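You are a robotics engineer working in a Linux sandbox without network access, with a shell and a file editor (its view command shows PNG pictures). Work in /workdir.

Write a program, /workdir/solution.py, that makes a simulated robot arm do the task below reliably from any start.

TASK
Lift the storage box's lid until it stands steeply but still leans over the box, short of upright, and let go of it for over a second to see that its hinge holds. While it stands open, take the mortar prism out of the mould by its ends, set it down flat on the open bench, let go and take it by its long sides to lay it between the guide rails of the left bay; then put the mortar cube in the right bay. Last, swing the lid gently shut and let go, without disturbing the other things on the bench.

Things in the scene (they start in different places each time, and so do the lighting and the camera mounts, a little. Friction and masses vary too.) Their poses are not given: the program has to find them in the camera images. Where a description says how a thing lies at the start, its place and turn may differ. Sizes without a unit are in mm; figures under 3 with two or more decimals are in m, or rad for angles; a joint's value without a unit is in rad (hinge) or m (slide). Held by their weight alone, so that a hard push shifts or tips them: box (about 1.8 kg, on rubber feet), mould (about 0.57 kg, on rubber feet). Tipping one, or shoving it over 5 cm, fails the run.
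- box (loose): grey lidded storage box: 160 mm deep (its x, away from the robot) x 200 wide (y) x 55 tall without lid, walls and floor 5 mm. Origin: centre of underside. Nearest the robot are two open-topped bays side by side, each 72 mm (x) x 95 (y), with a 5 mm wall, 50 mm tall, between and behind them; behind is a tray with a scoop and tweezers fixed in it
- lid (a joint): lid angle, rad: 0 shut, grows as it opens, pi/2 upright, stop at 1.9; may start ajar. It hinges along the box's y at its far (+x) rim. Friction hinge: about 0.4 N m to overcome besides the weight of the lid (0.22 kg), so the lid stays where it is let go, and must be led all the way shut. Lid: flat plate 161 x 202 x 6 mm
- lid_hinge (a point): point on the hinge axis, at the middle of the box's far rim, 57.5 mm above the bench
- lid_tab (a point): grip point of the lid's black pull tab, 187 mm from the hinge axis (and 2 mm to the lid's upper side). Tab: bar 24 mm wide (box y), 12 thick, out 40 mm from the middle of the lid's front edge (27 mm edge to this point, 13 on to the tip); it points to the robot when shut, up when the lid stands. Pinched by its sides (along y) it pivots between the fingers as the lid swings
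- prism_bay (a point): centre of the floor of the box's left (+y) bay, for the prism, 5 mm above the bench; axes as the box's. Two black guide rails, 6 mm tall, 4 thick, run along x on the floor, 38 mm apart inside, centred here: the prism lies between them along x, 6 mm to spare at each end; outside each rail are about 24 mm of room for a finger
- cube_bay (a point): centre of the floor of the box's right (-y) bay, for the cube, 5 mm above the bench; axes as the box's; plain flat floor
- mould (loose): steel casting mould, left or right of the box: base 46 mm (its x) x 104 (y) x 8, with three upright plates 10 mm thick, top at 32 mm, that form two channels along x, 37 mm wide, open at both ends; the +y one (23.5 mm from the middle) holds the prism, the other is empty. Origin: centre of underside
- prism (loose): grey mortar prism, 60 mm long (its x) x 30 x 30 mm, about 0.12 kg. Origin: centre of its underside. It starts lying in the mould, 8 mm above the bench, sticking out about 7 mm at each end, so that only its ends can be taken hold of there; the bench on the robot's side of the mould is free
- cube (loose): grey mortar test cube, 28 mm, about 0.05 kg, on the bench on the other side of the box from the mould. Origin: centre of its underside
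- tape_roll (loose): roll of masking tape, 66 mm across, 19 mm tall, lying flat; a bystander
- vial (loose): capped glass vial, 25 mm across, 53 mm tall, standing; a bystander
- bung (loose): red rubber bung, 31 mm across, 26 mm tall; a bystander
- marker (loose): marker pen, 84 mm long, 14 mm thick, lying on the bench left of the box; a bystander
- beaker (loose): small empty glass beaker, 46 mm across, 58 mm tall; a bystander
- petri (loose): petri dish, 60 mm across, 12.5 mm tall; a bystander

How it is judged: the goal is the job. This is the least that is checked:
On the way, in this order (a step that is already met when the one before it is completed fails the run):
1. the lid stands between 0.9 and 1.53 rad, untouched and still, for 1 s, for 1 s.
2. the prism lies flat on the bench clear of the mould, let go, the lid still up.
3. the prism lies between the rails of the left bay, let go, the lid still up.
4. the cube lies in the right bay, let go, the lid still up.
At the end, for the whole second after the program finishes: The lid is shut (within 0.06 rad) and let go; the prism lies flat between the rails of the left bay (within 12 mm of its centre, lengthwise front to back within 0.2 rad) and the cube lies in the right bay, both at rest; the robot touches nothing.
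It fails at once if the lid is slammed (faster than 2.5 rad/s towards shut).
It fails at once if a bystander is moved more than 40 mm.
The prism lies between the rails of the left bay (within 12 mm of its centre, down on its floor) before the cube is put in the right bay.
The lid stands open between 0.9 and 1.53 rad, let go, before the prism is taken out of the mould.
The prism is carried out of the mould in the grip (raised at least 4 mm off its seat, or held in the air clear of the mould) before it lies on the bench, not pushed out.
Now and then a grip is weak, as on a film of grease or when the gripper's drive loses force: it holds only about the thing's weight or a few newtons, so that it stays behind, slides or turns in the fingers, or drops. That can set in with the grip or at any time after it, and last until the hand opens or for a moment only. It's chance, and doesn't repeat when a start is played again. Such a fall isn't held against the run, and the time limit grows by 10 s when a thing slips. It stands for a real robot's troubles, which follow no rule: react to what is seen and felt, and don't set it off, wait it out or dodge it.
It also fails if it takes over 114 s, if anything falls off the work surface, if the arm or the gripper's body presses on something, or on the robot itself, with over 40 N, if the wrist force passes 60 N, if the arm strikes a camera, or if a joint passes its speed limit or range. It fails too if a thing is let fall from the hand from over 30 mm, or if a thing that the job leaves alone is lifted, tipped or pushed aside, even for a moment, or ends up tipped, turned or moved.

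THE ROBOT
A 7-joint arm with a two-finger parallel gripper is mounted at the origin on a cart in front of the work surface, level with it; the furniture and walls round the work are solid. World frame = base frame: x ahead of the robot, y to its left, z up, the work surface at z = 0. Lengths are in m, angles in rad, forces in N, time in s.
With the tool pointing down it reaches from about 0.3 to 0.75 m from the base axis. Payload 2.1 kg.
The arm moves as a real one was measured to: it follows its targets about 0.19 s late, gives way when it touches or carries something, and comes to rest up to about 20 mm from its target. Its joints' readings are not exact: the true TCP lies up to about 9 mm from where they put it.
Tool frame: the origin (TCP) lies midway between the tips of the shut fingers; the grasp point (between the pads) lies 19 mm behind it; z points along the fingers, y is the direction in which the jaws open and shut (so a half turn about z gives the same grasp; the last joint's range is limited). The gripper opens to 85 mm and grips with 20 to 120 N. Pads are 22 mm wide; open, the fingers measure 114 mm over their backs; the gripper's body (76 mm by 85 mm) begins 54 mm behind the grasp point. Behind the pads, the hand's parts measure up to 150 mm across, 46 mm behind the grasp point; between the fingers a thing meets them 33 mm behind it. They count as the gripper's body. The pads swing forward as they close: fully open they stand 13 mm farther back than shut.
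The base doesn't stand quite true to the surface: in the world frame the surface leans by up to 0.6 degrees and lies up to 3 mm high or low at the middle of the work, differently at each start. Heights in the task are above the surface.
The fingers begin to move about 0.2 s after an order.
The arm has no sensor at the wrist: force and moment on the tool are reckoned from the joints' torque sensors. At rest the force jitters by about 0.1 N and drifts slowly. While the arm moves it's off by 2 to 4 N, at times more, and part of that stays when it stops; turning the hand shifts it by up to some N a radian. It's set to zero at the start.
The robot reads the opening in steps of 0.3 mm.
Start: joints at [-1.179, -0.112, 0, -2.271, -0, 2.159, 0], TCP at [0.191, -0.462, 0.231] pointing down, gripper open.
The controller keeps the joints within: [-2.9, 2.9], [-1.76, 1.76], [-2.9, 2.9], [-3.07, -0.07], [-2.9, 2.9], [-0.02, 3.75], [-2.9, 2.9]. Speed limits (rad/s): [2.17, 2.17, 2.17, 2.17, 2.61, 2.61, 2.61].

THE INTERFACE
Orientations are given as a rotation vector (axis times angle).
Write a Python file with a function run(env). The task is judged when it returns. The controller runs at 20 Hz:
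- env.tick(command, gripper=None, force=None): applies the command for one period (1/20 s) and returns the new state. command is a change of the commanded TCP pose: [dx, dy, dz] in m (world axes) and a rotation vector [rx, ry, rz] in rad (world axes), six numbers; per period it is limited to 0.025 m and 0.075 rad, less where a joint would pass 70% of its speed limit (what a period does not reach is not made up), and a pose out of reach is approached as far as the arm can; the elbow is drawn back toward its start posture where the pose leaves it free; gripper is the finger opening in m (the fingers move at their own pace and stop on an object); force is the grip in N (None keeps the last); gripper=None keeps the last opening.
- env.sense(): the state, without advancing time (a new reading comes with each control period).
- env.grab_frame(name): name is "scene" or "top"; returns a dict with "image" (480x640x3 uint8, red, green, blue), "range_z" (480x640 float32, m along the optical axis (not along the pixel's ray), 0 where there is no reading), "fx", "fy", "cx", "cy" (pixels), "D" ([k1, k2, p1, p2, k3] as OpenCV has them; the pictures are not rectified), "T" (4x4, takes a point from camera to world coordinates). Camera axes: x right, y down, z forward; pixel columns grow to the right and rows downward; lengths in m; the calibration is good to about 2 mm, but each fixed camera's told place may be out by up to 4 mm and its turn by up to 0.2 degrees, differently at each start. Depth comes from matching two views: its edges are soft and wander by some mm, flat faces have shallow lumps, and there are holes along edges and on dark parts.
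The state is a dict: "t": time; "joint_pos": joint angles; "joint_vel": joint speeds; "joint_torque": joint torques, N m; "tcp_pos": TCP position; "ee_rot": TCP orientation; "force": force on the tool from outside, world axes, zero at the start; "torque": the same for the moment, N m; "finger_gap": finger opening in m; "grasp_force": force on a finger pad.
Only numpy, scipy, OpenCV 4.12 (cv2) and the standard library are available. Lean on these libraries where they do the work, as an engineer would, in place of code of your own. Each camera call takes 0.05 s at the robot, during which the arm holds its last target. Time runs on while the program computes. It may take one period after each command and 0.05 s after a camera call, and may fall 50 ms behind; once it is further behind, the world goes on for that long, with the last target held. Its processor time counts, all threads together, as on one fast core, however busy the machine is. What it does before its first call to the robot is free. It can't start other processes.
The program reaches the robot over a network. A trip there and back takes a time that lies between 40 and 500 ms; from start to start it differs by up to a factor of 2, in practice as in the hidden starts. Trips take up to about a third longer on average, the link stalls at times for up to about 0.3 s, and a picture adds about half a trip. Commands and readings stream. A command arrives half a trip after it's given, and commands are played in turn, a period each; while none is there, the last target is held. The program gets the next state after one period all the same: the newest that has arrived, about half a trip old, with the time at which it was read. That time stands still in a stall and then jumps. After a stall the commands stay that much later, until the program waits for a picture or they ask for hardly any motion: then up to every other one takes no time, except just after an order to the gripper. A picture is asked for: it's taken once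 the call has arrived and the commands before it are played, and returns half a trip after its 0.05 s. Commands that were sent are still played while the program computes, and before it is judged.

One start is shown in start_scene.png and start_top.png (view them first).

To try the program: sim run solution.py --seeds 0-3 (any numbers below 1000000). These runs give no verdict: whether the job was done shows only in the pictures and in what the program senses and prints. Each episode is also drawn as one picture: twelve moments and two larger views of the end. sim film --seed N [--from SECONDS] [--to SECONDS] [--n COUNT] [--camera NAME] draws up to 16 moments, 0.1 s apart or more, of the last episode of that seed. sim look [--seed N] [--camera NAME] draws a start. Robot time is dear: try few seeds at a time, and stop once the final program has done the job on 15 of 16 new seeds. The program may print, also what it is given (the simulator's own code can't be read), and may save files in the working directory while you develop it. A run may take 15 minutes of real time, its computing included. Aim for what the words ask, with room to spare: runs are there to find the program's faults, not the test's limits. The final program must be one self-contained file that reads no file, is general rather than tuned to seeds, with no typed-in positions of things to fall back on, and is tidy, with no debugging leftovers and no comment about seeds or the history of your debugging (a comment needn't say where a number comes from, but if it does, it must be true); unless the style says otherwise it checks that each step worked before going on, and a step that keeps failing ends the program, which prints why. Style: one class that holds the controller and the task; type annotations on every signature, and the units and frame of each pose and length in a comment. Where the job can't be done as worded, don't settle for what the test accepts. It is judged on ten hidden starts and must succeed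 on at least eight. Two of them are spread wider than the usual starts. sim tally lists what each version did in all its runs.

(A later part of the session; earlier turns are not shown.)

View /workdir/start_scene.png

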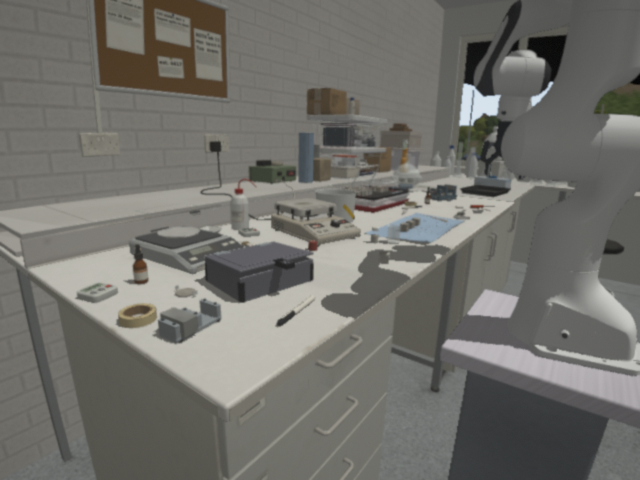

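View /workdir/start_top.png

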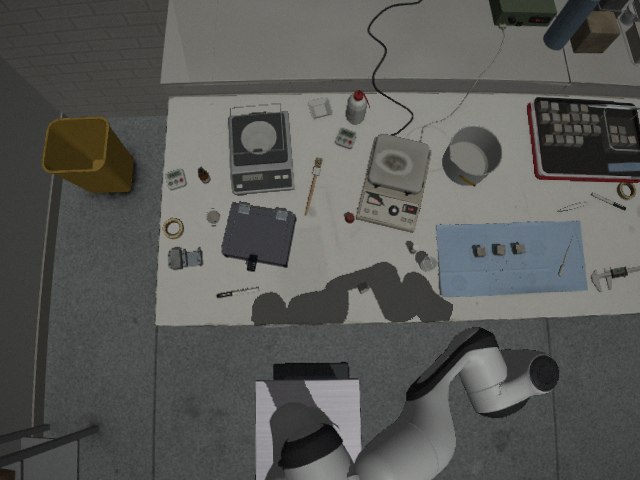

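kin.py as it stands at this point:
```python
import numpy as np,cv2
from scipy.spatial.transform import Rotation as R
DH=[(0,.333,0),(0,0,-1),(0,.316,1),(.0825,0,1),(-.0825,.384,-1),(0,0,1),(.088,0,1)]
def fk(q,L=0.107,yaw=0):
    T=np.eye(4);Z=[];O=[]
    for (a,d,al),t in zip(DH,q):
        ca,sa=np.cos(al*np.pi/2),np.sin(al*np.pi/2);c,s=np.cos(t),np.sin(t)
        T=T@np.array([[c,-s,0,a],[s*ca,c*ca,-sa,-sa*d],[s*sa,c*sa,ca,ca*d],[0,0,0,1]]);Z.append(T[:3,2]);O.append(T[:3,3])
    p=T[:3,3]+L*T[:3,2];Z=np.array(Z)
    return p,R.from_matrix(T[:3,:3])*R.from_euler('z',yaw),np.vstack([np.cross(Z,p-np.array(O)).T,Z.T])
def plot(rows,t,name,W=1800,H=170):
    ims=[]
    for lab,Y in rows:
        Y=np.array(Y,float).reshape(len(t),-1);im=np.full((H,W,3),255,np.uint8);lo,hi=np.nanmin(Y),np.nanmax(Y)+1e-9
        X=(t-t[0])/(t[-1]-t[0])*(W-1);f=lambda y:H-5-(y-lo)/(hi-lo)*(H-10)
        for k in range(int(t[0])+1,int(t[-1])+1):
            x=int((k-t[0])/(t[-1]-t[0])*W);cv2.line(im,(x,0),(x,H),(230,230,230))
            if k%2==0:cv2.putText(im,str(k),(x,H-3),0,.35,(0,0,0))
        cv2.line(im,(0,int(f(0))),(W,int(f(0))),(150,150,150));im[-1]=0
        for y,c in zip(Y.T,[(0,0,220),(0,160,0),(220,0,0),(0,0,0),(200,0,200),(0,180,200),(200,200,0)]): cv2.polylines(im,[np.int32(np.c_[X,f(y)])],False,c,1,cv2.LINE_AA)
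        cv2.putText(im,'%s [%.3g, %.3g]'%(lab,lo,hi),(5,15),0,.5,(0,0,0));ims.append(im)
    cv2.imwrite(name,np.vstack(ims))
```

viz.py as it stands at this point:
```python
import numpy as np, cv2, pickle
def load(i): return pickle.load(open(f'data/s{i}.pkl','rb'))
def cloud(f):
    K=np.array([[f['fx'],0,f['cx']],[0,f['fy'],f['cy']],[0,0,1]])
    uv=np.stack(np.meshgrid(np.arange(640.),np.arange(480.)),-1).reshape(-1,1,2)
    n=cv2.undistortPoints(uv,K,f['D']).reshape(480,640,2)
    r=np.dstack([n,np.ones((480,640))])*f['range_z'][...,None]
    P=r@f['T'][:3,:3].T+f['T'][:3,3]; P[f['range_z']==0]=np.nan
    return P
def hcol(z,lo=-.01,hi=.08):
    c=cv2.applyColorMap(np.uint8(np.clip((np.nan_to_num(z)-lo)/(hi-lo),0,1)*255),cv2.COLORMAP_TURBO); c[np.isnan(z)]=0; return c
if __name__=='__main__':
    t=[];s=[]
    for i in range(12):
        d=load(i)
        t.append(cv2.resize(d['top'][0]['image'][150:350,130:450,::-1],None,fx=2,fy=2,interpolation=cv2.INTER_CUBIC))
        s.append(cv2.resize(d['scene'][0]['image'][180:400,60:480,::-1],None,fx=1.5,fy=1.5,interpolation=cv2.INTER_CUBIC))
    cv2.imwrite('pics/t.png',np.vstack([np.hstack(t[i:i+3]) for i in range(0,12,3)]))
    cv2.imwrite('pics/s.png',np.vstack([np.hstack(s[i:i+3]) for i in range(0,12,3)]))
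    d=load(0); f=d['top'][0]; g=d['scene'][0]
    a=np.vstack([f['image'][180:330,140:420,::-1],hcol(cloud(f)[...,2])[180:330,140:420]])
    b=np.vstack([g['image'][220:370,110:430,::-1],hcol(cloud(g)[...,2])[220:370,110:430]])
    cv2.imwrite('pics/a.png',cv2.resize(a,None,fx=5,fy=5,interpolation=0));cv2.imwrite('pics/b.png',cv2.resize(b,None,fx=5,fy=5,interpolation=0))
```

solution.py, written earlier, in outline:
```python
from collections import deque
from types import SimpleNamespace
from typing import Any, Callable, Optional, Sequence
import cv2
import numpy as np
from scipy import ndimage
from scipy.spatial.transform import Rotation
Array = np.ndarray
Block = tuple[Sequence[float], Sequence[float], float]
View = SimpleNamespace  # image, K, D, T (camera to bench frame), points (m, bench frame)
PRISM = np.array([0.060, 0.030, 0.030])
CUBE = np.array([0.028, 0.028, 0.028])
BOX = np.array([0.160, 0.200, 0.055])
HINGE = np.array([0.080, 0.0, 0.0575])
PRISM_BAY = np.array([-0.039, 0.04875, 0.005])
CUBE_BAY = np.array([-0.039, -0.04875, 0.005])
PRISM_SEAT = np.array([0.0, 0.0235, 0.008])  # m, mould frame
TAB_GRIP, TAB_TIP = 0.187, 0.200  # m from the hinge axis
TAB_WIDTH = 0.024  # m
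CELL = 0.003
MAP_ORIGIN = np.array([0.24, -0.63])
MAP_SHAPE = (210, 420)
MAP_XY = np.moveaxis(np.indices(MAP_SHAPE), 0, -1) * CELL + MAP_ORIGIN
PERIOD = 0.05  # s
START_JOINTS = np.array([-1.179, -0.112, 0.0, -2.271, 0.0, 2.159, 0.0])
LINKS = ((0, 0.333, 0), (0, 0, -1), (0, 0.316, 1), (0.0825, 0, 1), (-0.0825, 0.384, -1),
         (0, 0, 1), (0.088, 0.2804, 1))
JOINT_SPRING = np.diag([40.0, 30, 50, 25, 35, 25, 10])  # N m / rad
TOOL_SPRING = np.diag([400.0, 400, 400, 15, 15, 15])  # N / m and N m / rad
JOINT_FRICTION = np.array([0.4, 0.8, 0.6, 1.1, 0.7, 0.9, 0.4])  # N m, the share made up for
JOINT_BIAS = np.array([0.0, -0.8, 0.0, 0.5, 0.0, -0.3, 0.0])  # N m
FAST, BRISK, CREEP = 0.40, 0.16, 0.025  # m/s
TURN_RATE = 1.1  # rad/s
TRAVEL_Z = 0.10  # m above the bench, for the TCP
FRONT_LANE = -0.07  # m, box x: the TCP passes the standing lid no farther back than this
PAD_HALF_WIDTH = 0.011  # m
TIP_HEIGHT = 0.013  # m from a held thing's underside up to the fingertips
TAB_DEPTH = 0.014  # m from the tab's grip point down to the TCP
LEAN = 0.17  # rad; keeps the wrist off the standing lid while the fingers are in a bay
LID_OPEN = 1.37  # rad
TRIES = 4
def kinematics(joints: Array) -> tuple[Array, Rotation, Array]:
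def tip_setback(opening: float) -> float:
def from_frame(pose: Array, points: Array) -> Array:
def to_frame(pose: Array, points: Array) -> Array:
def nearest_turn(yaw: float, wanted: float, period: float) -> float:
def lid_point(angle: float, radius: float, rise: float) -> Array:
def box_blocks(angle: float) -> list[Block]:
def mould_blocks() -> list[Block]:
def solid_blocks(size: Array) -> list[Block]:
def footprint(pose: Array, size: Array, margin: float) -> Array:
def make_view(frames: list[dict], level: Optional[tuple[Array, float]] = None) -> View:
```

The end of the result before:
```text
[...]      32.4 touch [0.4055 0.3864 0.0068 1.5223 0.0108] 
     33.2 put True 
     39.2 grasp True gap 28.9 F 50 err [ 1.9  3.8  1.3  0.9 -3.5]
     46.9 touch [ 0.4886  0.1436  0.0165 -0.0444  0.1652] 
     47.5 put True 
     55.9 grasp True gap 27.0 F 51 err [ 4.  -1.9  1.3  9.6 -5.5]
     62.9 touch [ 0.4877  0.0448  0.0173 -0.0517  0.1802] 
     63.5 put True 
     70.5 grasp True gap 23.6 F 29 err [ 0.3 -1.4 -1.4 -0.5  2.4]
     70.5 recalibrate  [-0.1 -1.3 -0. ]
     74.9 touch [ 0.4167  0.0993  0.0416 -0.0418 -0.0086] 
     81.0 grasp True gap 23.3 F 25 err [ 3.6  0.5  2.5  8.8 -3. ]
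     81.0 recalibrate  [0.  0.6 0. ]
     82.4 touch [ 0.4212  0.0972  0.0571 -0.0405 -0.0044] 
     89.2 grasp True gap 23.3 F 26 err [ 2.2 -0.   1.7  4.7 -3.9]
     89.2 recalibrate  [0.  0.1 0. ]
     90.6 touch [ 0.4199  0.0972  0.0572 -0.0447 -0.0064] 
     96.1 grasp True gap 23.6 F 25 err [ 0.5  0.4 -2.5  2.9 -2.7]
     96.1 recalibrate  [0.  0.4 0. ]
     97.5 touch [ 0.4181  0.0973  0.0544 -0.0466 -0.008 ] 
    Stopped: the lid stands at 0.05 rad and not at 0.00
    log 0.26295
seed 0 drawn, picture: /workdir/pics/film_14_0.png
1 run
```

```bash
cd /workdir; cat > pl.py <<'E'
import sys,pickle
from kin import plot
from solution import *
from viz import hcol
d=pickle.load(open(f'data/r_{sys.argv[1]}.pkl','rb'));L=d['L']
if len(sys.argv)>2: L=[l for l in L if float(sys.argv[2])<l[0]['t']<float(sys.argv[3])]
t=np.array([l[0]['t'] for l in L]);T=np.array([l[1] for l in L]);H=np.array([l[2] for l in L])
Tb,Hb=to_frame(d['box'],T[:,:3]),to_frame(d['box'],H[:,:3]);Td=np.vstack([Tb[:1]]*9+[Tb[:-9]])
plot([('xyz',Hb),('z',np.c_[Tb[:,2],Hb[:,2]]),('err',np.clip(Hb-Td,-.008,.008)*1e3),('trim',[l[3][:3]*1e3 for l in L]),('rtrim',[l[3][3:] for l in L]),('F',[l[0]['force'] for l in L]),('gap,gf',[(l[0]['finger_gap']*1e3,l[0]['grasp_force']) for l in L])],t,'pics/a.png',H=190)
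ims=[]
for n,tt,f in d['F']:
    v=make_view([f],d['levels'][n]);print(n,round(tt,1),lid_angle([v],d['box']))
    c=project(v,d['box'][None,:3]+[0,0,.05])[0].astype(int)
    if tt>3:
        ims.append(cv2.resize(np.uint8(np.clip(1.5*v.image[c[1]-60:c[1]+60,c[0]-60:c[0]+60,::-1],0,255)),(480,480),interpolation=2))
        if n=='top':
            i,j=np.int32((d['box'][:2]-MAP_ORIGIN)/CELL);ims.append(cv2.resize(hcol(height_map(v))[i-60:i+60,j-60:j+60][::-1,::-1],(480,480)))
ims+=[np.zeros((480,480,3),np.uint8)]*(-len(ims)%4)
cv2.imwrite('pics/b.png',np.vstack([np.hstack(ims[i:i+4]) for i in range(0,min(len(ims),16),4)]))
E
python pl.py 0.26295 0 80
```

View /workdir/pics/film_14_0.png

View /workdir/pics/a.png

View /workdir/pics/b.png

```text
top 0.3 0.23771582525781557
top 0.6 0.23254065975855806
top 1.1 0.2307709685993268
scene 1.6 0.24421532653761605
scene 20.2 1.2721271461225556
top 49.8 1.3312947338426808
top 50.2 1.3069177296581782
top 66.1 None
top 66.4 1.2854501858506144
scene 77.5 0.04741090565534384
scene 84.9 0.05186995783773901
scene 93.3 0.056440005448620004
scene 100.1 0.049216331792886106
```

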